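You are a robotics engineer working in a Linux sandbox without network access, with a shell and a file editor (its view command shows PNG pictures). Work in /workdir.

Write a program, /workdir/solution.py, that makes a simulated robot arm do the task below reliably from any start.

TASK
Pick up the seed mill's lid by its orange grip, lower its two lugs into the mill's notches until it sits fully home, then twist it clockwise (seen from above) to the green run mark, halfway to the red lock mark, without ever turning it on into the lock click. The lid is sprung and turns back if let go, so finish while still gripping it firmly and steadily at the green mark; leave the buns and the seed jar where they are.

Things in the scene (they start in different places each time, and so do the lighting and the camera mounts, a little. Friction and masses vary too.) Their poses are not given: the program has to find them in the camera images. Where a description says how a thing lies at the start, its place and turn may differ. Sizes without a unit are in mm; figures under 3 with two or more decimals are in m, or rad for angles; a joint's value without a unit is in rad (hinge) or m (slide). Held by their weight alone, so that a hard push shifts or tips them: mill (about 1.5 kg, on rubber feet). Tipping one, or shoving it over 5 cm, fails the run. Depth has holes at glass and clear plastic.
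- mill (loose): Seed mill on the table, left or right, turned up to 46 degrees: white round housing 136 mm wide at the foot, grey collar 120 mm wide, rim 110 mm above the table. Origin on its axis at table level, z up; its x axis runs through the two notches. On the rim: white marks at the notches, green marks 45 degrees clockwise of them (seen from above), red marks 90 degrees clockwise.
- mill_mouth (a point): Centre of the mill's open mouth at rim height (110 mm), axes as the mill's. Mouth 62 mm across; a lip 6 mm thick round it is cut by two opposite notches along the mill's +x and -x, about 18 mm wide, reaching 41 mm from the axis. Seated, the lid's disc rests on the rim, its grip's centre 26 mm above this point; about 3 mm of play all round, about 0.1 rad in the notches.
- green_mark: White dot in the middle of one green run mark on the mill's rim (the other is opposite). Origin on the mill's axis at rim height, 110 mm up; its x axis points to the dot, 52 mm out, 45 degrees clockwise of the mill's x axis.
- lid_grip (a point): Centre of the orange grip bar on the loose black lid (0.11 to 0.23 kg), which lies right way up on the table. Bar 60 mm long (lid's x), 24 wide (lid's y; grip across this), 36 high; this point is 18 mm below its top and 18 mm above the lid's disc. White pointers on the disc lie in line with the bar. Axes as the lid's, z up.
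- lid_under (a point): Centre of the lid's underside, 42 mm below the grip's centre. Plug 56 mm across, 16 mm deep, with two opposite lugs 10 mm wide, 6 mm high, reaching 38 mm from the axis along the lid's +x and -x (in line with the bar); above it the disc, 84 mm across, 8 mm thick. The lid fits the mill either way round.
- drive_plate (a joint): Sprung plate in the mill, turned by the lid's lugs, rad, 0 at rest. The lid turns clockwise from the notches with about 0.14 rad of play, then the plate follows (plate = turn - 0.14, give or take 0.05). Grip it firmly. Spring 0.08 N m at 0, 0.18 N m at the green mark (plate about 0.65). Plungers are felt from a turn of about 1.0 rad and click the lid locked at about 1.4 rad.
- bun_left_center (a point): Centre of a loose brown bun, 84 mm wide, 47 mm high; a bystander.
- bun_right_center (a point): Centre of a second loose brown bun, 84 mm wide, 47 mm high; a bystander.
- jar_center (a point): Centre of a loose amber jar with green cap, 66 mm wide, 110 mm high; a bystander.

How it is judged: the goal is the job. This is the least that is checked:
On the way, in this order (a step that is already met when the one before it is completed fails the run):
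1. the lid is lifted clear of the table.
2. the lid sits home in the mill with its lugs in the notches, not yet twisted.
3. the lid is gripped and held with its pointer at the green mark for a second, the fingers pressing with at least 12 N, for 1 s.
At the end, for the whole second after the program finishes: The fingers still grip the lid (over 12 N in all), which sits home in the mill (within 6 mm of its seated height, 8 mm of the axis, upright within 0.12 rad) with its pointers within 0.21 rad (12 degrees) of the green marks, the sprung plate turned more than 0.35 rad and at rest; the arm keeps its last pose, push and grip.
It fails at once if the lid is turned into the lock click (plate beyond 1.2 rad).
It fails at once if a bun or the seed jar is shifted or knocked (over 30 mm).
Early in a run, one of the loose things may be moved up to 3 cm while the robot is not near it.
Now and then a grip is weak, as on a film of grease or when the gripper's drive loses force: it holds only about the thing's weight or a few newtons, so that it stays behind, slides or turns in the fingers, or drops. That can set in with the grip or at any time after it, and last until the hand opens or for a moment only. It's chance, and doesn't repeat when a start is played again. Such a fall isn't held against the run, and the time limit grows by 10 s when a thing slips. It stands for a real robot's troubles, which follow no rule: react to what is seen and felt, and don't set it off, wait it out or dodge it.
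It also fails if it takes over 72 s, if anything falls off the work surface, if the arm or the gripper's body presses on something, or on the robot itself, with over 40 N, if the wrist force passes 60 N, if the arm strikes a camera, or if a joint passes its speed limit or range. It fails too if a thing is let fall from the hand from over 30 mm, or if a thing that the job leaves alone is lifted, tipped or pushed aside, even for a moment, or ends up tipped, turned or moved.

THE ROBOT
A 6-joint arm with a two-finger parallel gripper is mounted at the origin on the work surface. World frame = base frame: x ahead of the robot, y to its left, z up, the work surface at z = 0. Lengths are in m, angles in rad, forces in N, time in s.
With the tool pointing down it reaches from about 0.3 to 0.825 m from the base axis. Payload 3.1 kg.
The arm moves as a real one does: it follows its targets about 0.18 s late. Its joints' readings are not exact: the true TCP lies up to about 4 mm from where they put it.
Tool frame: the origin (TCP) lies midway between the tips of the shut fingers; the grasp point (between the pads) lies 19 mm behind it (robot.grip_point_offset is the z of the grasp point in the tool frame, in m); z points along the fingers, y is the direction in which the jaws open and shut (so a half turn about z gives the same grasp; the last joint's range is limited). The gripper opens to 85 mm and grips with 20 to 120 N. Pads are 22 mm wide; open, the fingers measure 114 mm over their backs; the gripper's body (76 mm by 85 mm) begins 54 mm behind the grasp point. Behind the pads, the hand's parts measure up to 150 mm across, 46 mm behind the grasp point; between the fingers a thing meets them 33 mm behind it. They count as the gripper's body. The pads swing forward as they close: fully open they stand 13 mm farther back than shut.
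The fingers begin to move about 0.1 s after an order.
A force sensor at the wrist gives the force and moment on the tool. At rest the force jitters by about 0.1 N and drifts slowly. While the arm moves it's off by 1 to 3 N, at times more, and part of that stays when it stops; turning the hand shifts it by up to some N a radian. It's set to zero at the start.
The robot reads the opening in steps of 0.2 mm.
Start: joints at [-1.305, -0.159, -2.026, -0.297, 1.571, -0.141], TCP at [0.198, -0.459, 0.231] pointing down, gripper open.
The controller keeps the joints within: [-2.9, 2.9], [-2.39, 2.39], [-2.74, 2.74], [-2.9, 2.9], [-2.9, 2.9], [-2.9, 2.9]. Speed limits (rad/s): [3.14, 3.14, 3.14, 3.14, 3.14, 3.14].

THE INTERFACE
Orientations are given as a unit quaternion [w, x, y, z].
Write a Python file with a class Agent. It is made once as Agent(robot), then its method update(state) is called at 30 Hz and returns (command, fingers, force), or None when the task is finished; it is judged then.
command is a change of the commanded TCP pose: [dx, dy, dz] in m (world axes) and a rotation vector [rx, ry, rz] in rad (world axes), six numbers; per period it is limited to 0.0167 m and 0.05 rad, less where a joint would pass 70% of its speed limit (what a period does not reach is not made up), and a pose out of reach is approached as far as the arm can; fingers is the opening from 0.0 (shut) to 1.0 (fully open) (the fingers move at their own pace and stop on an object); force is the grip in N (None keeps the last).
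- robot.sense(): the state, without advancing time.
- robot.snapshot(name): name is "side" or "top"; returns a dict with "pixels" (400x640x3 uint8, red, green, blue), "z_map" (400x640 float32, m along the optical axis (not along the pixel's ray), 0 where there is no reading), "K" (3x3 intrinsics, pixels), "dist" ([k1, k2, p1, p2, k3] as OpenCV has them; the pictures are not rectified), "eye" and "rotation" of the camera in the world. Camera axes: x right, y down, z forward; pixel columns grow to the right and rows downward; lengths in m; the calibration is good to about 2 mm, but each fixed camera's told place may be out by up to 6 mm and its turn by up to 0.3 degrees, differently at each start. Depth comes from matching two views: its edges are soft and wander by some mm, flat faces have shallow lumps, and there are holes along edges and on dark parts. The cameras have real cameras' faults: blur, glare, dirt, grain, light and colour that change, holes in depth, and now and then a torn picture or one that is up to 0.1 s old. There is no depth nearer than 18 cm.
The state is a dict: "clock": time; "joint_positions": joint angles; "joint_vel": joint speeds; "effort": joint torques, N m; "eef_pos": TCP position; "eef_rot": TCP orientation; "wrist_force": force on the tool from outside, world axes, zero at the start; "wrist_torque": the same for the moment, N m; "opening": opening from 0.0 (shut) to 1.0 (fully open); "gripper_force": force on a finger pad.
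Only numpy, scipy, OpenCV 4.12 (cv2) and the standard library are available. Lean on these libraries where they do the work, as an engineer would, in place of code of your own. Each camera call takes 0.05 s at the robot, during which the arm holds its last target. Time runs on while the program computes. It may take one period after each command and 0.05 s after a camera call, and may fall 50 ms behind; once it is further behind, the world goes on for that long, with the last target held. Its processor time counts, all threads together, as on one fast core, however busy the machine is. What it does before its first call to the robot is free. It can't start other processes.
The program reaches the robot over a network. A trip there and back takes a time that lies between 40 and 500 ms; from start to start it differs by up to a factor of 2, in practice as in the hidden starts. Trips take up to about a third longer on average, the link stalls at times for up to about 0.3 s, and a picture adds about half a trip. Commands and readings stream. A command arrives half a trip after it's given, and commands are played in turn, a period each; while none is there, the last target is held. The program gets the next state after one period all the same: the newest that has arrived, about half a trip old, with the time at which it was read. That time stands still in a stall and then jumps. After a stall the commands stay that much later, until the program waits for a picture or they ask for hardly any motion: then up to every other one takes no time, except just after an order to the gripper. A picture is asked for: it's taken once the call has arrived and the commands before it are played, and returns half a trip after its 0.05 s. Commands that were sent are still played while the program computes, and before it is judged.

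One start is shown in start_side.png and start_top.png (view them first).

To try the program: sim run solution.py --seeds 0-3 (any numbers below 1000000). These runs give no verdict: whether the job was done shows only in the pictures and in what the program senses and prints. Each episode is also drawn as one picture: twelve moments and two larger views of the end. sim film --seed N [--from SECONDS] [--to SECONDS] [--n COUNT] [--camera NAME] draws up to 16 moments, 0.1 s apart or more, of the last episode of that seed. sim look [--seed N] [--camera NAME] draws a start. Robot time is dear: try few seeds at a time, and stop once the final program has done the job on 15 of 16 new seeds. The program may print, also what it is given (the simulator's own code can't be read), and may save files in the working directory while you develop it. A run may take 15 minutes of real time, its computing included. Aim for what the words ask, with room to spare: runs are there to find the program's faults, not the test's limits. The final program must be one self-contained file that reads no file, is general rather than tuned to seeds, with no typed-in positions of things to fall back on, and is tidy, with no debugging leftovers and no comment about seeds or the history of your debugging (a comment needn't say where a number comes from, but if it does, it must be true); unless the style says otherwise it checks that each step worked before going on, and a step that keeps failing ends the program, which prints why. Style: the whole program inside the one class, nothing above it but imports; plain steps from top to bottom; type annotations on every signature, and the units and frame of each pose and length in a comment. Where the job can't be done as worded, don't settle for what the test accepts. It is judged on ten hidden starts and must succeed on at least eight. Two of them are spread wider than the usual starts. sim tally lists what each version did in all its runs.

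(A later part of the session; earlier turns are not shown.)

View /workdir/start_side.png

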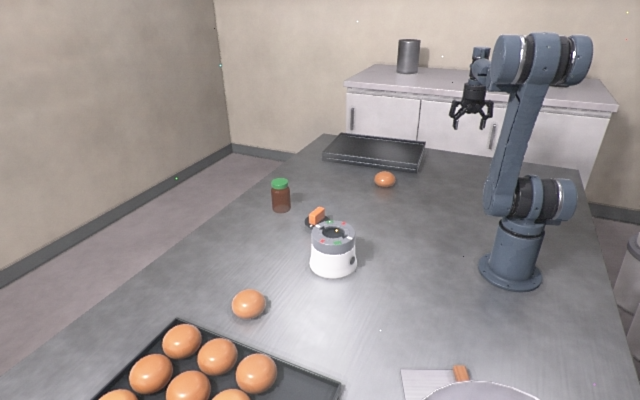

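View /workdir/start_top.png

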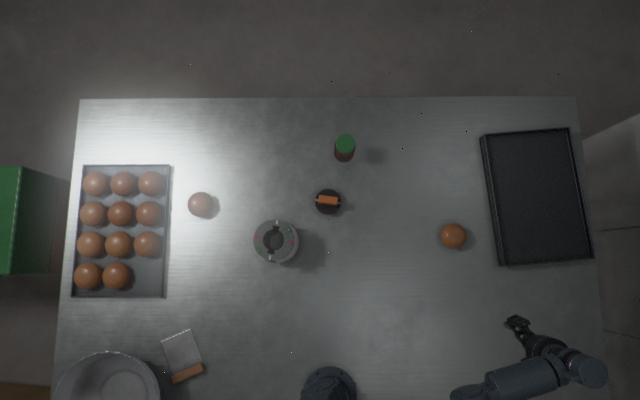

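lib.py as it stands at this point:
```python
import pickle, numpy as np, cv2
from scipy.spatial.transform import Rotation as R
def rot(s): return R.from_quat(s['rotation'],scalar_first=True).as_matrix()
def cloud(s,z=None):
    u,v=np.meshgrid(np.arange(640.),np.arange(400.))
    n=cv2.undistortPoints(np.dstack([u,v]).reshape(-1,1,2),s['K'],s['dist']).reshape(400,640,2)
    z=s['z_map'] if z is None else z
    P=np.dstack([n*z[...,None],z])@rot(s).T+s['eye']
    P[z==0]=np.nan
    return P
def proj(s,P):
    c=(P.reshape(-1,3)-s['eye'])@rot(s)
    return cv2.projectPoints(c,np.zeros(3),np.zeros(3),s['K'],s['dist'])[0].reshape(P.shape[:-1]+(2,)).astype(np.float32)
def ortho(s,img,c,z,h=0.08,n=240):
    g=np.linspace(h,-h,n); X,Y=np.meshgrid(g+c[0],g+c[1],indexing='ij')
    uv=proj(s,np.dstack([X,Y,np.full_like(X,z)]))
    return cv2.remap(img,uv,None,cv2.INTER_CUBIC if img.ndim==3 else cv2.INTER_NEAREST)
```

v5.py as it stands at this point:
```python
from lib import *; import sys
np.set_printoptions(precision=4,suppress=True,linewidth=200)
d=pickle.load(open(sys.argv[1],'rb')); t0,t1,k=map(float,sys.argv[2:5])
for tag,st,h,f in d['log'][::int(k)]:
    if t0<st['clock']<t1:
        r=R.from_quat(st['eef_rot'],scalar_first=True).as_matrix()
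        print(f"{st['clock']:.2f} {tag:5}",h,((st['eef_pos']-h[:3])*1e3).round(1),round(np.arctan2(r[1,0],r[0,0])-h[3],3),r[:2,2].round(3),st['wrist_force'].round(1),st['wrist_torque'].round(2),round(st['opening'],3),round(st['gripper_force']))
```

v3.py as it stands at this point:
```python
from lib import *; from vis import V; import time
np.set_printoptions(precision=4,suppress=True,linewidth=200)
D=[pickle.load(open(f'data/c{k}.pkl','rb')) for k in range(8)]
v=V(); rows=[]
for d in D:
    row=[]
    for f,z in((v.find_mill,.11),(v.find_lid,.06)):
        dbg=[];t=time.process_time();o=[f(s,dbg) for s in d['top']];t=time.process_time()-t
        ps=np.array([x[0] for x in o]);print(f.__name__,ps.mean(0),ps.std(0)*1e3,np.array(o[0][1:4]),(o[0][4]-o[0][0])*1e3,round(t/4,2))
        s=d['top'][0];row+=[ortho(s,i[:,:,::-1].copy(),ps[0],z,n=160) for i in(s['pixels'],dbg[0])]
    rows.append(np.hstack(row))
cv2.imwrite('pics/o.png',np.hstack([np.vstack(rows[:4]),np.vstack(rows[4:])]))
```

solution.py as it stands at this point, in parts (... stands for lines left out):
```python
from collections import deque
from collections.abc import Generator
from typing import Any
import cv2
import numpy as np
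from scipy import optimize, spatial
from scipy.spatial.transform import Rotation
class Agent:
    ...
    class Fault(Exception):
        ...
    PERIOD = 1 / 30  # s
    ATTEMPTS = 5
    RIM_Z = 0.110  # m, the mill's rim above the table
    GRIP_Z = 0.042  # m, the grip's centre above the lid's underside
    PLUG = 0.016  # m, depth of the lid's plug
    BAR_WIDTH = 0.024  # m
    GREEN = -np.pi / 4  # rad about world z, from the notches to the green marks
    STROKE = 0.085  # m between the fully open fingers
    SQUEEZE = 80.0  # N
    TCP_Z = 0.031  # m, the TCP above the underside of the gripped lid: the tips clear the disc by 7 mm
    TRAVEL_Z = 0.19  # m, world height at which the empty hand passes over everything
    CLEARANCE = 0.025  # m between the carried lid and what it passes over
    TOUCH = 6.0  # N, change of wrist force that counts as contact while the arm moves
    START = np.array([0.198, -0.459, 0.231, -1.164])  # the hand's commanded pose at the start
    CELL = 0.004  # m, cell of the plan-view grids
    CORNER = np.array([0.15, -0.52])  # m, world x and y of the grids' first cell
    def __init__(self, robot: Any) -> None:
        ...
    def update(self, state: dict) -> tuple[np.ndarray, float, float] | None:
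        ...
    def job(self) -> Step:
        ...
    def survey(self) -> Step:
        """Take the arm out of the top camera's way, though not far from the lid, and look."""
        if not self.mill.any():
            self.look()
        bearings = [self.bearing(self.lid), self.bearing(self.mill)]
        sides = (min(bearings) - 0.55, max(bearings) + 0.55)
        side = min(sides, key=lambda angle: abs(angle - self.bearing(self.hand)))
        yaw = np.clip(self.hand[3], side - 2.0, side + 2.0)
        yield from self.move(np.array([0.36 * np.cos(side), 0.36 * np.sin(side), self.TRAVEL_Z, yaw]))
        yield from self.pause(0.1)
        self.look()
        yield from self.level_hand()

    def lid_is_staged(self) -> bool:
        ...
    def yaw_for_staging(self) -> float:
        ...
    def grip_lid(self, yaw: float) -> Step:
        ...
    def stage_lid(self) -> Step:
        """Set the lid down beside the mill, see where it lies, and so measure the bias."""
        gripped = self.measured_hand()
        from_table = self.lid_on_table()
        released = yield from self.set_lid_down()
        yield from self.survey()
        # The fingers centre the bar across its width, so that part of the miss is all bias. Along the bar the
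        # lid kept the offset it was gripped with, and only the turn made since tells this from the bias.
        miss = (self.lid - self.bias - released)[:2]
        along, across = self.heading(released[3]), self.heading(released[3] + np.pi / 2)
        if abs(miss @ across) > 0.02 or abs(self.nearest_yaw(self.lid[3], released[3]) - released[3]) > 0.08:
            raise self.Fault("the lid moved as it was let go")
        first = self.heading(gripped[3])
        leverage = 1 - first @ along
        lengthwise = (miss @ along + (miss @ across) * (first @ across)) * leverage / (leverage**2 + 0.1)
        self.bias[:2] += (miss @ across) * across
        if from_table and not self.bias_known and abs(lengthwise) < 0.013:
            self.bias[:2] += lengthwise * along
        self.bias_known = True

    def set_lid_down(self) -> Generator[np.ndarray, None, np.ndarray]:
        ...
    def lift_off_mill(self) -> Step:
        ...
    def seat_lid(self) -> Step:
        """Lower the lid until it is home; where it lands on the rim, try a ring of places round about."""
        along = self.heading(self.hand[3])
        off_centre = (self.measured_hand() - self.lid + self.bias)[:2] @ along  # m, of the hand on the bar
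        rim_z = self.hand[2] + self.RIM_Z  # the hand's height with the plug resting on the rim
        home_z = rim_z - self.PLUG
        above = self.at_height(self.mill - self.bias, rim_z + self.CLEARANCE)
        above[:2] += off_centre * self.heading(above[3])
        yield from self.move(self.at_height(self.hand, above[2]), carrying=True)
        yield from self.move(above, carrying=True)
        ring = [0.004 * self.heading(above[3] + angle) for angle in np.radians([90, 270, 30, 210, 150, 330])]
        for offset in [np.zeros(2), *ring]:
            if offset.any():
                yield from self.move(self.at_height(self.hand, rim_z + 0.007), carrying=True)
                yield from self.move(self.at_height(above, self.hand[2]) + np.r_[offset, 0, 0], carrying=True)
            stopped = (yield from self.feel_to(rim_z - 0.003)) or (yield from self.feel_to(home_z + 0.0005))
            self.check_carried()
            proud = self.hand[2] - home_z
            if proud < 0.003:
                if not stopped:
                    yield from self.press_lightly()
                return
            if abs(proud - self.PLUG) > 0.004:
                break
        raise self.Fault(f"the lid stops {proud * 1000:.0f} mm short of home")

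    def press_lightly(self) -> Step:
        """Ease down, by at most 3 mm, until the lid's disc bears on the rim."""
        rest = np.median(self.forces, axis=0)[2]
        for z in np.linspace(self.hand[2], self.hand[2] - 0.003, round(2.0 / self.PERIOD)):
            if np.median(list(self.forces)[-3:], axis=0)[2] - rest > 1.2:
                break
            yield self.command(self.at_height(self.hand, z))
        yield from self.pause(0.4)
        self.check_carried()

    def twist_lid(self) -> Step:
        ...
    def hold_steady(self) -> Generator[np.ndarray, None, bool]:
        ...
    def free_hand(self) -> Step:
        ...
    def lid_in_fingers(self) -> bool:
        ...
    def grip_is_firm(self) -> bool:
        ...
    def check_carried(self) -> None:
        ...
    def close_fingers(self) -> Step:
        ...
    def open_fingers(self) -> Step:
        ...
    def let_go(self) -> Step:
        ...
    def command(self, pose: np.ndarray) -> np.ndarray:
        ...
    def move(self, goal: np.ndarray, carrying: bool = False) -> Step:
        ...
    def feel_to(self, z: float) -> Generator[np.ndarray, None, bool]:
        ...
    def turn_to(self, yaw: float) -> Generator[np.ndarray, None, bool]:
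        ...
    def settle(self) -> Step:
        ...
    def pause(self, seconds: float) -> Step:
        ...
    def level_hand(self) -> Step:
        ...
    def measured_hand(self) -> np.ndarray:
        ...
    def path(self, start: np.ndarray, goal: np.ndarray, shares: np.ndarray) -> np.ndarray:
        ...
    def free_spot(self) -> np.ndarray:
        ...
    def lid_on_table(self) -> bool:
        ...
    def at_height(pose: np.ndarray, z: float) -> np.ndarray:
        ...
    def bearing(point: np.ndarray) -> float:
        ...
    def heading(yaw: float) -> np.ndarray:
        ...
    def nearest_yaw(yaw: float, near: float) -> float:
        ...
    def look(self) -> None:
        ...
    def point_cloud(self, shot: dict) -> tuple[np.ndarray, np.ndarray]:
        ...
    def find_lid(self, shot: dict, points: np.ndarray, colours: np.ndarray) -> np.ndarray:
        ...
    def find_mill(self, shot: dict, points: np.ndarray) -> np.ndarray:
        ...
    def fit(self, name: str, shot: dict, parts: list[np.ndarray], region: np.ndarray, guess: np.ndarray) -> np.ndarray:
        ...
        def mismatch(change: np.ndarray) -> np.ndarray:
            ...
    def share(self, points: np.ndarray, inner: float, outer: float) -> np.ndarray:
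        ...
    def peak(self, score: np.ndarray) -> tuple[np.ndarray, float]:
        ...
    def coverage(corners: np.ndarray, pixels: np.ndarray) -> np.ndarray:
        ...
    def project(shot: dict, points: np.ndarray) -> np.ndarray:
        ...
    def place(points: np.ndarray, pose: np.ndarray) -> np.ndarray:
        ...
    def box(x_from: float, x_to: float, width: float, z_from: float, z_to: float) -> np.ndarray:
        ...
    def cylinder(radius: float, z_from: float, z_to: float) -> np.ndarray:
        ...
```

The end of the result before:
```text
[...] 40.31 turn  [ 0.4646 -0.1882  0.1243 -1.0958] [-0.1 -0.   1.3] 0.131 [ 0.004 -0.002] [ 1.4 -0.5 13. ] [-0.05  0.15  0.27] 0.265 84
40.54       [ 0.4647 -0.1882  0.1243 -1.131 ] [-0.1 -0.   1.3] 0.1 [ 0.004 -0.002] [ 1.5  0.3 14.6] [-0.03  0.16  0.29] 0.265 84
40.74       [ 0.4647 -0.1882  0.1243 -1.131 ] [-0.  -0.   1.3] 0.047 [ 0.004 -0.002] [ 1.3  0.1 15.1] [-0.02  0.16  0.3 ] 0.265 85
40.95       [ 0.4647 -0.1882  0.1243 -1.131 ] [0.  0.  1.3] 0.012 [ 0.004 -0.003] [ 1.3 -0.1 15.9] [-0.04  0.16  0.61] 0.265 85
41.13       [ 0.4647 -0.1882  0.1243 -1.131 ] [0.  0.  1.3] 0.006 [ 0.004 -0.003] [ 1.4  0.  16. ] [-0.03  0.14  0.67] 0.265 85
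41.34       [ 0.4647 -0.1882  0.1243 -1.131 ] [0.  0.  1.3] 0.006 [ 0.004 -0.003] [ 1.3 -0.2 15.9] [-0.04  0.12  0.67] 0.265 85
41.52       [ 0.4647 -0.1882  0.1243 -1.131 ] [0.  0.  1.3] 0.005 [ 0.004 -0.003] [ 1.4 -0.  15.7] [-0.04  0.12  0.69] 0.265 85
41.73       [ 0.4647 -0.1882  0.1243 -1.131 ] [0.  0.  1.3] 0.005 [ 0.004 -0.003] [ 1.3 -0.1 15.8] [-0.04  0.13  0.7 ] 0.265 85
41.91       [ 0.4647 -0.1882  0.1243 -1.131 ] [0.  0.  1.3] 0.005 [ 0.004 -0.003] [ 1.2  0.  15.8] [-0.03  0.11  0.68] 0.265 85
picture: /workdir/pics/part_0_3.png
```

```bash
cd /workdir; cat > v7.py <<'E'
from lib import *; import sys
for f in sys.argv[1:]:
    d=pickle.load(open(f,'rb')); L=d['log']; i=[k for k,l in enumerate(L) if l[0]=='turn'][0]; o=[]
    for tag,st,h,_ in L[i:i+150:5]:
        r=R.from_quat(st['eef_rot'],scalar_first=True).as_matrix(); a=(d['mill'][3]-np.arctan2(r[1,0],r[0,0])+1)%np.pi-1
        o.append(f"{a:.2f}:{st['wrist_torque'][2]:.2f}/{st['wrist_force'][2]:.0f}/{np.hypot(*st['wrist_force'][:2]):.0f}")
    print(f,' '.join(o),'\n')
E
python3 v7.py data/r18*.pkl
```

```text
data/r180047.pkl -0.00:0.03/4/2 -0.00:0.02/6/3 0.01:0.08/6/1 0.04:0.07/6/2 0.13:0.17/7/3 0.18:0.19/7/3 0.25:0.18/7/4 0.32:0.20/8/5 0.40:0.23/8/5 0.46:0.24/8/5 0.53:0.26/9/7 0.58:0.26/9/7 0.62:0.29/9/7 0.64:0.28/9/8 0.67:0.36/9/7 0.69:0.39/9/6 0.70:0.35/8/7 0.72:0.36/8/6 0.75:0.35/7/6 0.77:0.42/10/8 0.78:0.40/10/7 0.78:0.41/10/7 0.78:0.41/11/7 0.78:0.41/11/7 0.78:0.43/11/7 0.78:0.41/11/7 0.78:0.41/11/7 0.78:0.43/11/7 0.78:0.42/11/7 0.78:0.42/11/7 

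data/r180049.pkl 0.00:0.01/3/1 0.00:0.00/5/2 0.01:0.06/5/0 0.07:0.07/5/0 0.14:0.16/6/3 0.21:0.18/6/3 0.24:0.19/6/2 0.35:0.21/7/4 0.39:0.23/7/4 0.45:0.24/7/5 0.53:0.26/7/5 0.58:0.30/8/6 0.63:0.33/9/8 0.67:0.38/9/8 0.70:0.41/9/8 0.72:0.40/9/8 0.73:0.40/8/8 0.76:0.39/8/8 0.78:0.37/7/8 0.78:0.39/7/8 0.78:0.37/7/8 0.78:0.39/7/7 0.78:0.40/7/7 0.78:0.39/7/7 0.78:0.39/7/7 0.78:0.39/7/7 0.78:0.39/7/7 0.78:0.40/7/7 0.78:0.40/7/7 0.78:0.40/7/7 

data/r180061.pkl 0.00:0.03/-1/2 0.00:0.05/-1/2 0.01:0.02/-1/2 0.06:0.08/1/2 0.12:0.06/1/2 0.20:0.14/0/1 0.28:0.16/-2/2 0.35:0.16/-2/2 0.42:0.17/-2/2 0.49:0.18/-0/1 0.56:0.17/-1/2 0.63:0.19/-1/2 0.70:0.20/-1/1 0.76:0.28/-0/2 0.78:0.38/2/1 0.79:0.26/2/4 0.79:0.21/2/4 0.79:0.22/2/4 0.79:0.21/2/4 0.79:0.21/2/4 0.79:0.21/3/4 0.79:0.21/3/4 0.79:0.22/2/4 0.79:0.21/2/4 0.79:0.23/2/4 0.79:0.22/2/4 0.79:0.22/2/4 0.79:0.20/2/4 0.79:0.22/2/4 0.79:0.21/2/4 

data/r182892.pkl 0.00:-0.05/6/3 0.00:-0.05/6/3 0.02:0.01/5/1 0.07:0.03/5/1 0.14:0.07/5/1 0.21:0.11/5/1 0.27:0.16/6/2 0.33:0.16/6/3 0.40:0.19/7/4 0.47:0.19/7/4 0.53:0.22/7/5 0.60:0.22/7/5 0.65:0.24/8/5 0.69:0.26/8/6 0.72:0.31/9/6 0.76:0.32/9/5 0.77:0.32/9/5 0.78:0.34/9/5 0.78:0.31/9/5 0.78:0.36/9/5 0.78:0.34/9/5 0.78:0.33/9/5 0.78:0.33/9/5 0.78:0.34/9/5 0.78:0.33/9/5 

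data/r182975.pkl -0.00:-0.01/3/2 0.00:-0.02/5/2 0.01:0.07/4/1 0.05:0.08/4/0 0.13:0.11/4/1 0.19:0.16/2/3 0.27:0.18/1/4 0.31:0.21/3/4 0.34:0.25/6/5 0.36:0.25/6/4 0.38:0.24/6/4 0.40:0.23/6/4 0.42:0.24/6/4 0.44:0.24/6/4 0.46:0.24/6/4 0.48:0.25/7/2 0.50:0.24/8/1 0.52:0.25/8/1 0.56:0.28/8/1 0.61:0.28/6/3 0.67:0.27/4/6 0.73:0.31/4/7 0.77:0.41/5/4 0.78:0.46/6/3 0.78:0.47/6/3 0.78:0.47/6/3 0.78:0.49/6/3 0.78:0.48/6/3 0.78:0.48/6/3 0.78:0.47/6/3 

data/r182993.pkl -0.00:0.06/6/3 -0.00:0.04/6/3 0.01:0.08/5/2 0.06:0.09/5/2 0.13:0.16/4/2 0.20:0.17/4/2 0.27:0.19/4/2 0.33:0.21/4/3 0.37:0.22/7/2 0.41:0.24/8/2 0.44:0.24/9/2 0.47:0.26/10/1 0.50:0.25/11/1 0.54:0.26/12/1 0.59:0.27/13/1 0.64:0.28/14/1 0.69:0.29/15/1 0.73:0.33/15/2 0.77:0.50/16/1 0.78:0.64/16/1 0.78:0.66/16/1 0.78:0.66/16/1 0.78:0.69/16/1 0.78:0.68/16/1 0.78:0.69/16/1 0.78:0.69/16/1 0.78:0.70/16/1 0.78:0.67/16/1 

data/r183310.pkl -0.00:0.02/6/1 -0.00:0.03/6/2 0.01:0.07/6/2 0.06:0.05/6/1 0.13:0.12/5/1 0.20:0.14/6/1 0.27:0.16/6/1 0.35:0.16/6/1 0.42:0.18/5/1 0.50:0.20/5/1 0.57:0.20/5/1 0.64:0.20/6/2 0.72:0.21/6/2 0.76:0.40/6/3 0.78:0.42/6/1 0.78:0.42/5/1 0.78:0.42/5/1 0.78:0.41/5/1 0.78:0.41/5/1 0.78:0.42/5/1 0.78:0.41/5/1 0.78:0.42/5/1 0.78:0.42/6/1
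```

```bash
cd /workdir; cat > e2.py <<'E'
exec(open('ed.py').read())
rep('''        if not self.mill.any():
            self.look()
''','''        yaw = self.hand[3]
        if not self.mill.any():
            self.look()
            yaw = self.yaw_for_staging()  # turning now keeps the time from the next look to the grip short
''')
rep("yaw = np.clip(self.hand[3], side - 2.0, side + 2.0)","yaw = np.clip(yaw, side - 2.5, side + 2.5)")
rep('''        along, across = self.heading(released[3]), self.heading(released[3] + np.pi / 2)
        if abs(miss @ across) > 0.02 or abs(self.nearest_yaw(self.lid[3], released[3]) - released[3]) > 0.08:
''','''        yaw = self.nearest_yaw(self.lid[3], released[3])
        along, across = self.heading(yaw), self.heading(yaw + np.pi / 2)
        if abs(miss @ across) > 0.02 or abs(yaw - released[3]) > 0.2:
''')
rep("abs(lengthwise) < 0.013","abs(lengthwise) < 0.011")
rep('''            if proud < 0.003:
                if not stopped:
                    yield from self.press_lightly()
                return
''','''            if proud < 0.003:
                if not stopped:
                    yield from self.press_lightly()
                yield from self.ease_off()
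                return
''')
rep('''        yield from self.pause(0.4)
        self.check_carried()
''','''        yield from self.pause(0.3)

    def ease_off(self) -> Step:
        """Take the load off the seated lid, whose friction would drag the mill round and mask the spring.

        The joints stick, so that a small rise would not do it: rise further and come back to the same height.
        """
        seated = self.at_height(self.hand, self.state["eef_pos"][2])
        yield from self.move(self.at_height(seated, seated[2] + 0.005))
        yield from self.pause(0.2)
        yield from self.move(seated)
        yield from self.pause(0.8)
        self.check_carried()
''')
open('solution.py','w').write(s)
E
python3 e2.py
cat > inj.py <<'E'
    # fault injection
    n=0
    def seat_lid(s):
        s.n+=1
        if s.n==1 and MODE=='rim': s.mill=s.mill+[.003,.0035,0,0]
        if s.n==1 and MODE in('dropmill','dropside','droprim'):
            if MODE=='droprim': s.mill=s.mill+[.006,.008,0,0]
            g=super().seat_lid()
            for c in g:
                yield c
                d=np.linalg.norm(s.state['eef_pos'][:2]-(s.mill-s.bias)[:2])
                if (d<.003 and MODE!='dropside') or (MODE=='dropside' and d<.11): break
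            s.fingers=.45
            yield from s.pause(.5)
            s.fingers=0.
            yield from s.pause(.7)
            print('  INJECTED drop')
            yield from g
        else:
            yield from super().seat_lid()
    def grip_lid(s,yaw):
        if MODE=='off' and s.bias_known: s.bias[:2]+=.012*s.heading(yaw)
        yield from super().grip_lid(yaw)
    k=0
    def hold_steady(s):
        s.k+=1
        if MODE=='off' and s.k==1: s.SQUEEZE_=1; print('  INJECTED weak'); yield from s.pause(1); return False
        r=yield from Base.hold_steady(s)
        print('  hold',r,'dF',(np.mean(s.forces,0)-s.f0).round(1),'dT',round(np.mean(s.torques)-s.t0,3)); return r
E
i=7; for m in rim off droprim dropside; do (cat solution.py devtail.py inj.py; echo "MODE='$m'") > dev_$m.py; sim run dev_$m.py --seeds $i > out_$m.txt 2>&1 ; i=$((i+1)); done; cat out_*.txt
```

```text
seed 9: ran (61.38 s, 0.38 s of it while the program computed)
  peaks (forces smoothed over 0.04 s; joint_speed as a share of its limit): {'wrist_N': 20.92, 'joint_speed': 0.51}
  printed:
      0.0 look [ 0.6903  0.1854  0.042  -1.5123] [ 0.6539 -0.2055  0.11    0.4443]
      1.7 look [ 0.6771  0.2048  0.042  -1.5107] [ 0.6539 -0.2055  0.11    0.4435]
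      5.7-7.8 feel 0.0310 -> 0.0310 False [-0.3 -0.3 -0.2]
      11.3-14.9 feel 0.0305 -> 0.0310 True [-3.1  1.4  6.1]
      17.7 look [ 0.6023 -0.0321  0.042   0.453 ] [ 0.6539 -0.2055  0.11    0.4431]
      bias [6.4122 3.0999]
      INJECTED drop
      23.8-26.8 feel 0.1380 -> 0.1632 True [-3.8  2.2 12. ]
    26.8 s: the lid slipped out of the fingers
      29.4 look [ 0.6534 -0.2039  0.1364  0.4655] [ 0.6599 -0.1975  0.11    0.4431]
      32.2-34.2 feel 0.1324 -> 0.1324 False [-1.   0.6 -0.1]
      35.2 turn True shift [0. 0.]
      35.2-37.1 feel 0.1484 -> 0.1484 False [-0.9  0.9 -1.9]
      38.7-41.5 feel 0.0305 -> 0.0382 True [ 1.9 -1.   9.9]
      43.6 look [ 0.4852 -0.2298  0.042   0.4265] [ 0.6539 -0.2055  0.11    0.4417]
      bias [6.2661 3.4216]
      49.1-52.1 feel 0.1380 -> 0.1380 False [-0.9  0.8 -2.1]
      52.1-53.4 feel 0.1255 -> 0.1255 False [-0.8  0.9 -2.8]
      press 0.1243 [-2.1  1.2  1.8] [ 0.2133 -0.1985  1.1357  0.0829]
      57.6 turn True shift [ 0.2053 -0.131 ]
      hold True dF [ 0.4 -1.3  2.8] dT 0.53
    Done: holding the lid at the green mark.
    saved data/r189778.pkl
seed 9 drawn, picture: /workdir/pics/film_19_9.png
1 run
seed 10: ran (71.57 s, 0.59 s of it while the program computed)
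  peaks (forces smoothed over 0.04 s; joint_speed as a share of its limit): {'wrist_N': 20.73, 'joint_speed': 0.52}
  printed:
      0.0 look [ 0.4779 -0.2547  0.042   1.5566] [ 0.5553  0.1678  0.11   -0.5658]
      4.0 look [ 0.478  -0.2547  0.042   1.557 ] [ 0.5552  0.1678  0.11   -0.5656]
      7.2-9.6 feel 0.0310 -> 0.0310 False [ 0.8 -0.4 -0.1]
      13.4-16.6 feel 0.0305 -> 0.0305 False [-1.  -0.2  3.7]
      19.4 look [ 0.525  -0.0076  0.042  -0.5646] [ 0.5414  0.1779  0.11   -0.5659]
      bias [1.7149 1.3887]
      INJECTED drop
      26.9-28.6 feel 0.1380 -> 0.1602 True [-5.2  0.4 18.9]
    28.6 s: the lid slipped out of the fingers
      30.9 look [ 0.5431  0.1787  0.1346 -0.5588] [ 0.5414  0.1779  0.11   -0.5659]
      33.7-36.1 feel 0.1306 -> 0.1306 False [ 0.1 -0.9  0.2]
      37.1 turn True shift [0. 0.]
      37.1-38.9 feel 0.1466 -> 0.1466 False [-0.1 -0.3 -1.9]
      40.5-43.7 feel 0.0305 -> 0.0362 True [ 2.9 -1.4 11.1]
      45.7 look [ 0.5423 -0.0019  0.042  -0.5575] [ 0.5413  0.1779  0.11   -0.5667]
      bias [1.5101 1.0602]
    50.9 s: the lid slipped out of the fingers
      53.1 look [ 0.5411 -0.0029  0.042  -0.5472] [ 0.5413  0.1779  0.11   -0.5667]
      59.2-62.4 feel 0.1380 -> 0.1380 False [-0.2 -0.2 -2. ]
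      62.4-63.8 feel 0.1255 -> 0.1255 False [ 0.  -0.6 -2. ]
      press 0.1245 [-0.9 -0.5  2.7] [0.182  0.1396 1.2036 0.5248]
      67.9 turn True shift [0. 0.]
      hold True dF [-2.4  0.5  0.5] dT 0.256
    Done: holding the lid at the green mark.
    saved data/r192531.pkl
seed 10 drawn, picture: /workdir/pics/film_20_10.png
1 run
seed 8: ran (56.41 s, 0.53 s of it while the program computed)
  peaks (forces smoothed over 0.04 s; joint_speed as a share of its limit): {'wrist_N': 7.61, 'joint_speed': 0.48}
  printed:
      0.0 look [ 0.5393 -0.2007  0.042   0.295 ] [0.5091 0.2428 0.11   0.4595]
      2.8 look [ 0.5553 -0.1962  0.042   0.297 ] [0.5091 0.2427 0.11   0.4586]
      7.9-10.0 feel 0.0310 -> 0.0310 False [2.3 0.5 0.2]
    11.8 s: the lid slipped out of the fingers
      14.8 look [ 0.5557 -0.1961  0.042   0.2989] [0.5091 0.2428 0.11   0.4593]
      17.8-20.1 feel 0.0310 -> 0.0310 False [2.2 0.7 0.1]
      22.5-25.9 feel 0.0305 -> 0.0307 True [1.  0.6 5.9]
      28.6 look [0.5419 0.0643 0.042  0.4699] [0.5091 0.2427 0.11   0.4589]
      bias [ 0.6798 -1.1245]
      34.9-37.5 feel 0.1380 -> 0.1380 False [ 2.3  0.6 -1.1]
      37.5-38.7 feel 0.1255 -> 0.1255 False [ 2.7  0.5 -1.4]
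      press 0.1246 [1.6 0.4 2.9] [ 0.2899 -0.17    1.0496 -0.009 ]
      43.8 turn True shift [-0.3946  2.3711]
      INJECTED weak
    44.8 s: the grip is weak, taking it afresh
      48.5 turn True shift [-3.1022 -5.5416]
      51.7 turn True shift [0.3926 0.3585]
      hold True dF [2.6 2.3 0. ] dT 0.266
    Done: holding the lid at the green mark.
    saved data/r187573.pkl
seed 8 drawn, picture: /workdir/pics/film_18_8.png
1 run
seed 7: ran (43.12 s, 0.36 s of it while the program computed)
  peaks (forces smoothed over 0.04 s; joint_speed as a share of its limit): {'wrist_N': 9.42, 'joint_speed': 0.39}
  printed:
      0.0 look [ 0.5446  0.3047  0.042  -1.2092] [ 0.498  -0.1165  0.11   -0.4364]
      4.1 look [ 0.5446  0.3046  0.042  -1.2098] [ 0.5208 -0.1085  0.11   -0.4355]
      8.1-10.2 feel 0.0310 -> 0.0310 False [-1.8 -0.5 -0.3]
      14.2-17.6 feel 0.0305 -> 0.0311 True [-2.3  0.8  6.4]
      20.3 look [ 0.5223  0.0707  0.042  -0.4177] [ 0.5208 -0.1085  0.11   -0.4356]
      bias [ 0.3342 -0.2929]
      26.4-29.8 feel 0.1380 -> 0.1390 True [-4.6  1.5  7.3]
      30.1-32.2 feel 0.1380 -> 0.1404 True [-2.4  0.2  8.6]
      32.6-34.4 feel 0.1380 -> 0.1380 False [-0.7  0.4 -1.4]
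      34.4-35.6 feel 0.1255 -> 0.1255 False [-0.7  0.4 -1.5]
      press 0.1246 [-1.5  0.7  3.1] [ 0.1777 -0.4604  1.0058 -0.0541]
      39.5 turn True shift [0. 0.]
      hold True dF [-1.  -1.2  0.1] dT 0.308
    Done: holding the lid at the green mark.
    saved data/r185503.pkl
seed 7 drawn, picture: /workdir/pics/film_17_7.png
1 run
```

```bash
cd /workdir; cat > v7.py <<'E'
from lib import *; import sys
for f in sys.argv[1:]:
    d=pickle.load(open(f,'rb')); L=d['log']; i=[k for k,l in enumerate(L) if l[0]=='turn' and L[k-1][0]!='turn'][-1]; o=[]
    for tag,st,h,_ in L[i:i+100:3]:
        r=R.from_quat(st['eef_rot'],scalar_first=True).as_matrix(); a=(d['mill'][3]-np.arctan2(r[1,0],r[0,0])+1)%np.pi-1
        F=st['wrist_force']-L[i][1]['wrist_force']
        o.append(f"{a:.2f}:{st['wrist_torque'][2]:.2f}/{F[2]:.0f}/{np.hypot(*F[:2]):.0f}")
    print(f,' '.join(o),'\n')
E
python3 v7.py data/r189778.pkl data/r192531.pkl data/r187573.pkl data/r185503.pkl; python3 v5.py data/r189778.pkl 53.4 59 4
cat > v8.py <<'E'
from lib import *; import sys
T=[]
for f in sys.argv[1:]:
    d=pickle.load(open(f,'rb')); e=d['end']; o=ortho(e,e['pixels'][:,:,::-1].copy(),d['mill'],.114,.09,300); cv2.putText(o,f[5:12],(5,15),0,.5,(0,255,255)); T.append(o)
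while len(T)%4: T.append(T[0]*0)
cv2.imwrite('pics/o.png',np.vstack([np.hstack(T[i:i+4]) for i in range(0,len(T),4)]))
E
python3 v8.py data/r189778.pkl data/r192531.pkl data/r187573.pkl data/r185503.pkl data/r183310.pkl data/r182975.pkl data/r182993.pkl data/r182892.pkl
```

View /workdir/pics/o.png

```text
data/r189778.pkl -0.00:-0.01/0/0 -0.00:0.00/-0/0 -0.00:-0.01/-1/0 0.01:0.02/-1/1 0.04:0.01/-2/1 0.08:0.01/-2/1 0.11:0.02/-2/1 0.15:0.05/-2/3 0.19:0.10/-2/2 0.24:0.12/-2/3 0.29:0.12/-2/2 0.32:0.12/-2/2 0.37:0.14/-2/2 0.41:0.14/-1/2 0.45:0.14/-2/2 0.48:0.15/-2/2 0.53:0.18/0/2 0.56:0.19/1/2 0.59:0.19/-0/2 0.59:0.19/-0/2 0.69:0.20/1/1 0.70:0.22/1/2 0.72:0.22/2/2 0.75:0.25/2/2 0.77:0.51/2/1 0.78:0.52/3/1 0.78:0.50/3/1 0.78:0.51/3/1 0.78:0.52/3/1 0.78:0.53/4/1 0.78:0.52/4/1 0.78:0.52/3/1 0.78:0.53/4/1 0.78:0.52/3/1 

data/r192531.pkl -0.00:0.01/0/0 -0.00:0.03/0/0 -0.00:0.02/1/0 -0.00:0.02/1/0 0.02:0.03/1/0 0.04:0.04/2/1 0.08:0.03/2/0 0.14:0.06/0/1 0.17:0.13/0/1 0.21:0.12/1/1 0.26:0.11/0/1 0.30:0.13/1/1 0.35:0.12/1/0 0.40:0.15/1/1 0.44:0.14/1/1 0.48:0.15/1/1 0.51:0.16/1/0 0.57:0.17/2/1 0.62:0.15/1/0 0.67:0.16/1/1 0.71:0.18/1/1 0.75:0.30/0/1 0.77:0.29/1/0 0.78:0.30/1/1 0.78:0.29/1/1 0.78:0.27/-0/1 0.78:0.26/-0/1 0.79:0.26/-1/1 0.79:0.27/-1/1 0.79:0.27/-1/1 0.79:0.27/-1/1 0.79:0.28/-1/1 0.79:0.27/-1/1 0.79:0.27/1/2 

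data/r187573.pkl 0.00:-0.04/0/0 0.00:-0.04/0/0 0.00:-0.05/0/0 0.01:0.01/0/1 0.02:0.00/0/0 0.08:0.02/1/1 0.10:0.02/1/1 0.13:0.02/1/1 0.17:0.04/1/0 0.20:0.08/0/1 0.25:0.12/0/1 0.29:0.11/0/1 0.33:0.12/0/1 0.38:0.14/-1/1 0.41:0.17/-1/2 0.47:0.20/-2/3 0.51:0.18/-1/4 0.56:0.21/-0/4 0.60:0.22/1/3 0.64:0.24/0/3 0.67:0.21/0/4 0.70:0.24/0/3 0.72:0.24/1/3 0.74:0.24/0/3 0.76:0.23/0/3 0.77:0.24/0/3 0.78:0.24/0/3 0.78:0.24/0/3 0.78:0.24/0/3 0.78:0.24/0/3 0.78:0.24/0/3 0.78:0.22/0/3 0.78:0.23/0/3 0.78:0.23/0/3 

data/r185503.pkl 0.00:-0.01/0/0 0.00:-0.00/0/0 0.00:-0.00/-0/0 0.01:0.00/0/1 0.03:-0.00/0/1 0.07:0.01/1/0 0.12:-0.00/0/0 0.16:0.06/-0/0 0.20:0.10/0/1 0.24:0.08/1/1 0.28:0.10/0/0 0.33:0.10/0/0 0.37:0.13/1/1 0.42:0.12/1/1 0.46:0.13/1/1 0.51:0.14/1/1 0.55:0.14/1/1 0.59:0.15/0/1 0.64:0.16/0/1 0.68:0.15/1/2 0.72:0.16/1/2 0.75:0.23/1/2 0.77:0.30/0/2 0.78:0.30/0/1 0.78:0.29/0/1 0.78:0.30/0/2 0.79:0.29/0/2 0.79:0.30/0/2 0.79:0.29/0/1 0.79:0.30/0/2 0.79:0.31/0/2 0.79:0.31/0/2 0.79:0.32/0/2 0.79:0.31/0/2 

53.49       [ 0.6477 -0.2089  0.1252  0.4417] [-0.1 -0.1  0.7] 0.0 [0. 0.] [-0.9  1.  -2.5] [ 0.01 -0.   -0.  ] 0.265 82
53.64       [ 0.6477 -0.2089  0.125   0.4417] [-0.1 -0.1  0.8] 0.0 [0. 0.] [-0.9  0.9 -2.4] [-0.02 -0.   -0.02] 0.265 82
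53.77       [ 0.6477 -0.2089  0.1248  0.4417] [-0.1 -0.1  0.9] 0.0 [0. 0.] [-0.8  0.9 -2.3] [-0.01 -0.01 -0.02] 0.265 82
53.92       [ 0.6477 -0.2089  0.1246  0.4417] [-0.1 -0.1  0.9] 0.0 [0. 0.] [-1.   1.  -2.2] [-0.   -0.   -0.02] 0.265 82
54.05       [ 0.6477 -0.2089  0.1244  0.4417] [-0.1 -0.1  1. ] 0.0 [0. 0.] [-0.9  0.8 -1.6] [ 0.01  0.02 -0.02] 0.265 82
54.17       [ 0.6477 -0.2089  0.1243  0.4417] [ 0.  -0.1  1.2] 0.0 [ 0.001 -0.   ] [-1.2  1.  -0.8] [ 0.07  0.07 -0.  ] 0.265 82
54.31       [ 0.6477 -0.2089  0.1243  0.4417] [ 0.1 -0.2  1.1] 0.0 [ 0.001 -0.   ] [-1.6  1.1  0.4] [ 0.13  0.17 -0.01] 0.265 82
54.45       [ 0.6477 -0.2089  0.1243  0.4417] [ 0.2 -0.2  1.1] 0.0 [ 0.001 -0.   ] [-1.9  1.2  1.7] [0.19 0.26 0.02] 0.265 83
54.58       [ 0.6477 -0.2089  0.1298  0.4417] [ 0.2 -0.2 -4.4] 0.0 [ 0.002 -0.   ] [-2.3  1.4  2.7] [0.22 0.35 0.02] 0.265 83
54.70       [ 0.6477 -0.2089  0.1304  0.4417] [ 0.2 -0.2 -5. ] 0.0 [ 0.002 -0.   ] [-2.5  1.4  3.4] [0.25 0.39 0.01] 0.265 83
54.85       [ 0.6477 -0.2089  0.1299  0.4417] [ 0.2 -0.2 -4.5] 0.0 [ 0.001 -0.   ] [0.4 0.4 2.8] [-0.06 -0.2  -0.01] 0.265 83
54.95       [ 0.6477 -0.2089  0.1254  0.4417] [-0.5  0.1 -0. ] 0.0 [-0.002  0.001] [ 1.3 -0.1  5.9] [-0.33 -0.59 -0.01] 0.265 83
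55.09       [ 0.6477 -0.2089  0.1254  0.4417] [-1.1  0.3 -0. ] 0.0 [-0.003  0.002] [ 1.1 -0.2  5.6] [-0.35 -0.66 -0.  ] 0.265 83
55.24       [ 0.6477 -0.2089  0.1254  0.4417] [-1.1  0.3 -0. ] 0.0 [-0.003  0.002] [1.  0.2 5.7] [-0.34 -0.65  0.  ] 0.265 83
55.38       [ 0.6477 -0.2089  0.1254  0.4417] [-0.9  0.2 -0. ] 0.0 [-0.003  0.001] [-3.   1.7  5.3] [ 0.06  0.2  -0.01] 0.265 83
55.52       [ 0.6477 -0.2089  0.1254  0.4417] [-0.8  0.2 -0. ] 0.0 [-0.002  0.001] [-2.5  1.6  4. ] [ 0.07  0.17 -0.01] 0.265 83
55.63       [ 0.6477 -0.2089  0.1254  0.4417] [-0.7  0.1 -0. ] 0.0 [-0.002  0.001] [-2.1  1.4  2.6] [ 0.07  0.12 -0.02] 0.265 83
55.78       [ 0.6477 -0.2089  0.1254  0.4417] [-0.6  0.1 -0. ] 0.0 [-0.001  0.001] [-2.   1.3  1.6] [ 0.08  0.09 -0.02] 0.265 83
55.92 turn  [ 0.6477 -0.2089  0.1254  0.3817] [-0.5  0.1  0. ] 0.06 [-0.001  0.001] [-1.7  1.1  1.1] [0.08 0.08 0.  ] 0.265 82
56.04 turn  [ 0.6477 -0.2089  0.1254  0.3217] [-0.5  0.   0. ] 0.119 [-0.001  0.   ] [-1.1  1.3  0.6] [0.08 0.01 0.03] 0.265 82
56.18 turn  [ 0.6477 -0.2089  0.1254  0.2617] [-0.4  0.1  0. ] 0.152 [-0.001  0.   ] [-1.   1.3  0.3] [ 0.08 -0.08  0.01] 0.265 82
56.32 turn  [ 0.6477 -0.2089  0.1254  0.2017] [-0.4  0.3  0. ] 0.164 [-0.001  0.   ] [-0.4  1.1 -0.1] [ 0.05 -0.11  0.01] 0.265 82
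56.44 turn  [ 0.6477 -0.2089  0.1254  0.1417] [-0.2  0.8  0. ] 0.172 [-0.001  0.   ] [-0.1  1.1 -0.9] [ 0.02 -0.15  0.02] 0.265 82
56.58 turn  [ 0.6477 -0.2089  0.1254  0.089 ] [-0.5  0.1  0.1] 0.166 [-0.001 -0.002] [-0.5 -0.  -0. ] [-0.06 -0.13  0.1 ] 0.265 82
56.71 turn  [ 0.6478 -0.2089  0.1254  0.0324] [-0.5  0.1  0.1] 0.167 [-0.001 -0.002] [ 0.4 -0.1 -0.7] [-0.13 -0.2   0.12] 0.265 82
56.85 turn  [ 0.6478 -0.209   0.1254 -0.0194] [-0.6 -0.   0.1] 0.157 [-0.002 -0.002] [ 0.2  0.  -0.8] [-0.14 -0.23  0.12] 0.265 82
56.98 turn  [ 0.6478 -0.209   0.1254 -0.0714] [-0.6 -0.1  0.1] 0.157 [-0.002 -0.003] [ 0.4 -0.6 -0.2] [-0.14 -0.21  0.12] 0.265 82
57.10 turn  [ 0.6479 -0.209   0.1254 -0.1236] [-0.7 -0.1  0.1] 0.159 [-0.002 -0.003] [-0.2  0.   0.1] [-0.13 -0.21  0.14] 0.265 82
57.23 turn  [ 0.6479 -0.209   0.1254 -0.1768] [-0.7 -0.1  0.1] 0.159 [-0.002 -0.003] [0.  0.3 0. ] [-0.13 -0.22  0.13] 0.265 82
57.37 turn  [ 0.6479 -0.209   0.1254 -0.2317] [-0.7 -0.2  0.1] 0.163 [-0.002 -0.003] [-0.6 -0.3  1.8] [-0.05 -0.07  0.16] 0.265 83
57.48 turn  [ 0.6479 -0.209   0.1254 -0.2895] [-0.7 -0.2  0.1] 0.174 [-0.002 -0.003] [-0.6 -0.   2.1] [-0.05 -0.06  0.19] 0.265 83
57.58 turn  [ 0.6479 -0.209   0.1254 -0.3437] [-0.7 -0.3  0.1] 0.192 [-0.002 -0.003] [-0.6  0.3  1.5] [-0.05 -0.07  0.19] 0.265 83
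57.58       [ 0.6479 -0.209   0.1254 -0.3437] [-0.7 -0.3  0.1] 0.192 [-0.002 -0.003] [-0.6  0.3  1.5] [-0.05 -0.07  0.19] 0.265 83
57.92       [ 0.6479 -0.209   0.1254 -0.3437] [-0.8 -0.4  0. ] 0.083 [-0.002 -0.004] [-0.9  0.1  3. ] [-0.05 -0.06  0.22] 0.265 83
58.05       [ 0.6479 -0.209   0.1254 -0.3437] [-0.7 -0.4  0. ] 0.057 [-0.002 -0.004] [-1.4  0.   3.4] [-0.03 -0.01  0.22] 0.265 83
58.17       [ 0.6479 -0.209   0.1254 -0.3437] [-0.8 -0.5  0. ] 0.024 [-0.002 -0.004] [-0.9  0.1  4. ] [-0.02  0.02  0.4 ] 0.265 83
58.32       [ 0.6479 -0.209   0.1254 -0.3437] [-0.7 -0.5  0. ] 0.007 [-0.002 -0.003] [-1.4  0.   4.4] [-0.17  0.1   0.52] 0.265 83
58.45       [ 0.6479 -0.209   0.1254 -0.3437] [-0.7 -0.5 -0. ] 0.002 [-0.001 -0.002] [-1.8 -0.1  5. ] [-0.22  0.2   0.5 ] 0.265 83
58.58       [ 0.6479 -0.209   0.1254 -0.3437] [-0.7 -0.5 -0. ] 0.001 [-0.001 -0.002] [-1.6  0.1  5.1] [-0.23  0.19  0.52] 0.265 83
58.72       [ 0.6479 -0.209   0.1254 -0.3437] [-0.7 -0.5 -0. ] 0.001 [-0.001 -0.002] [-1.8 -0.   5.1] [-0.25  0.18  0.53] 0.265 83
58.83       [ 0.6479 -0.209   0.1254 -0.3437] [-0.7 -0.5 -0. ] 0.001 [-0.001 -0.002] [-1.5  0.   5.1] [-0.26  0.19  0.52] 0.265 83
58.98       [ 0.6479 -0.209   0.1254 -0.3437] [-0.7 -0.5 -0. ] 0.001 [-0.001 -0.002] [-1.7 -0.1  5. ] [-0.24  0.18  0.51] 0.265 83
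```

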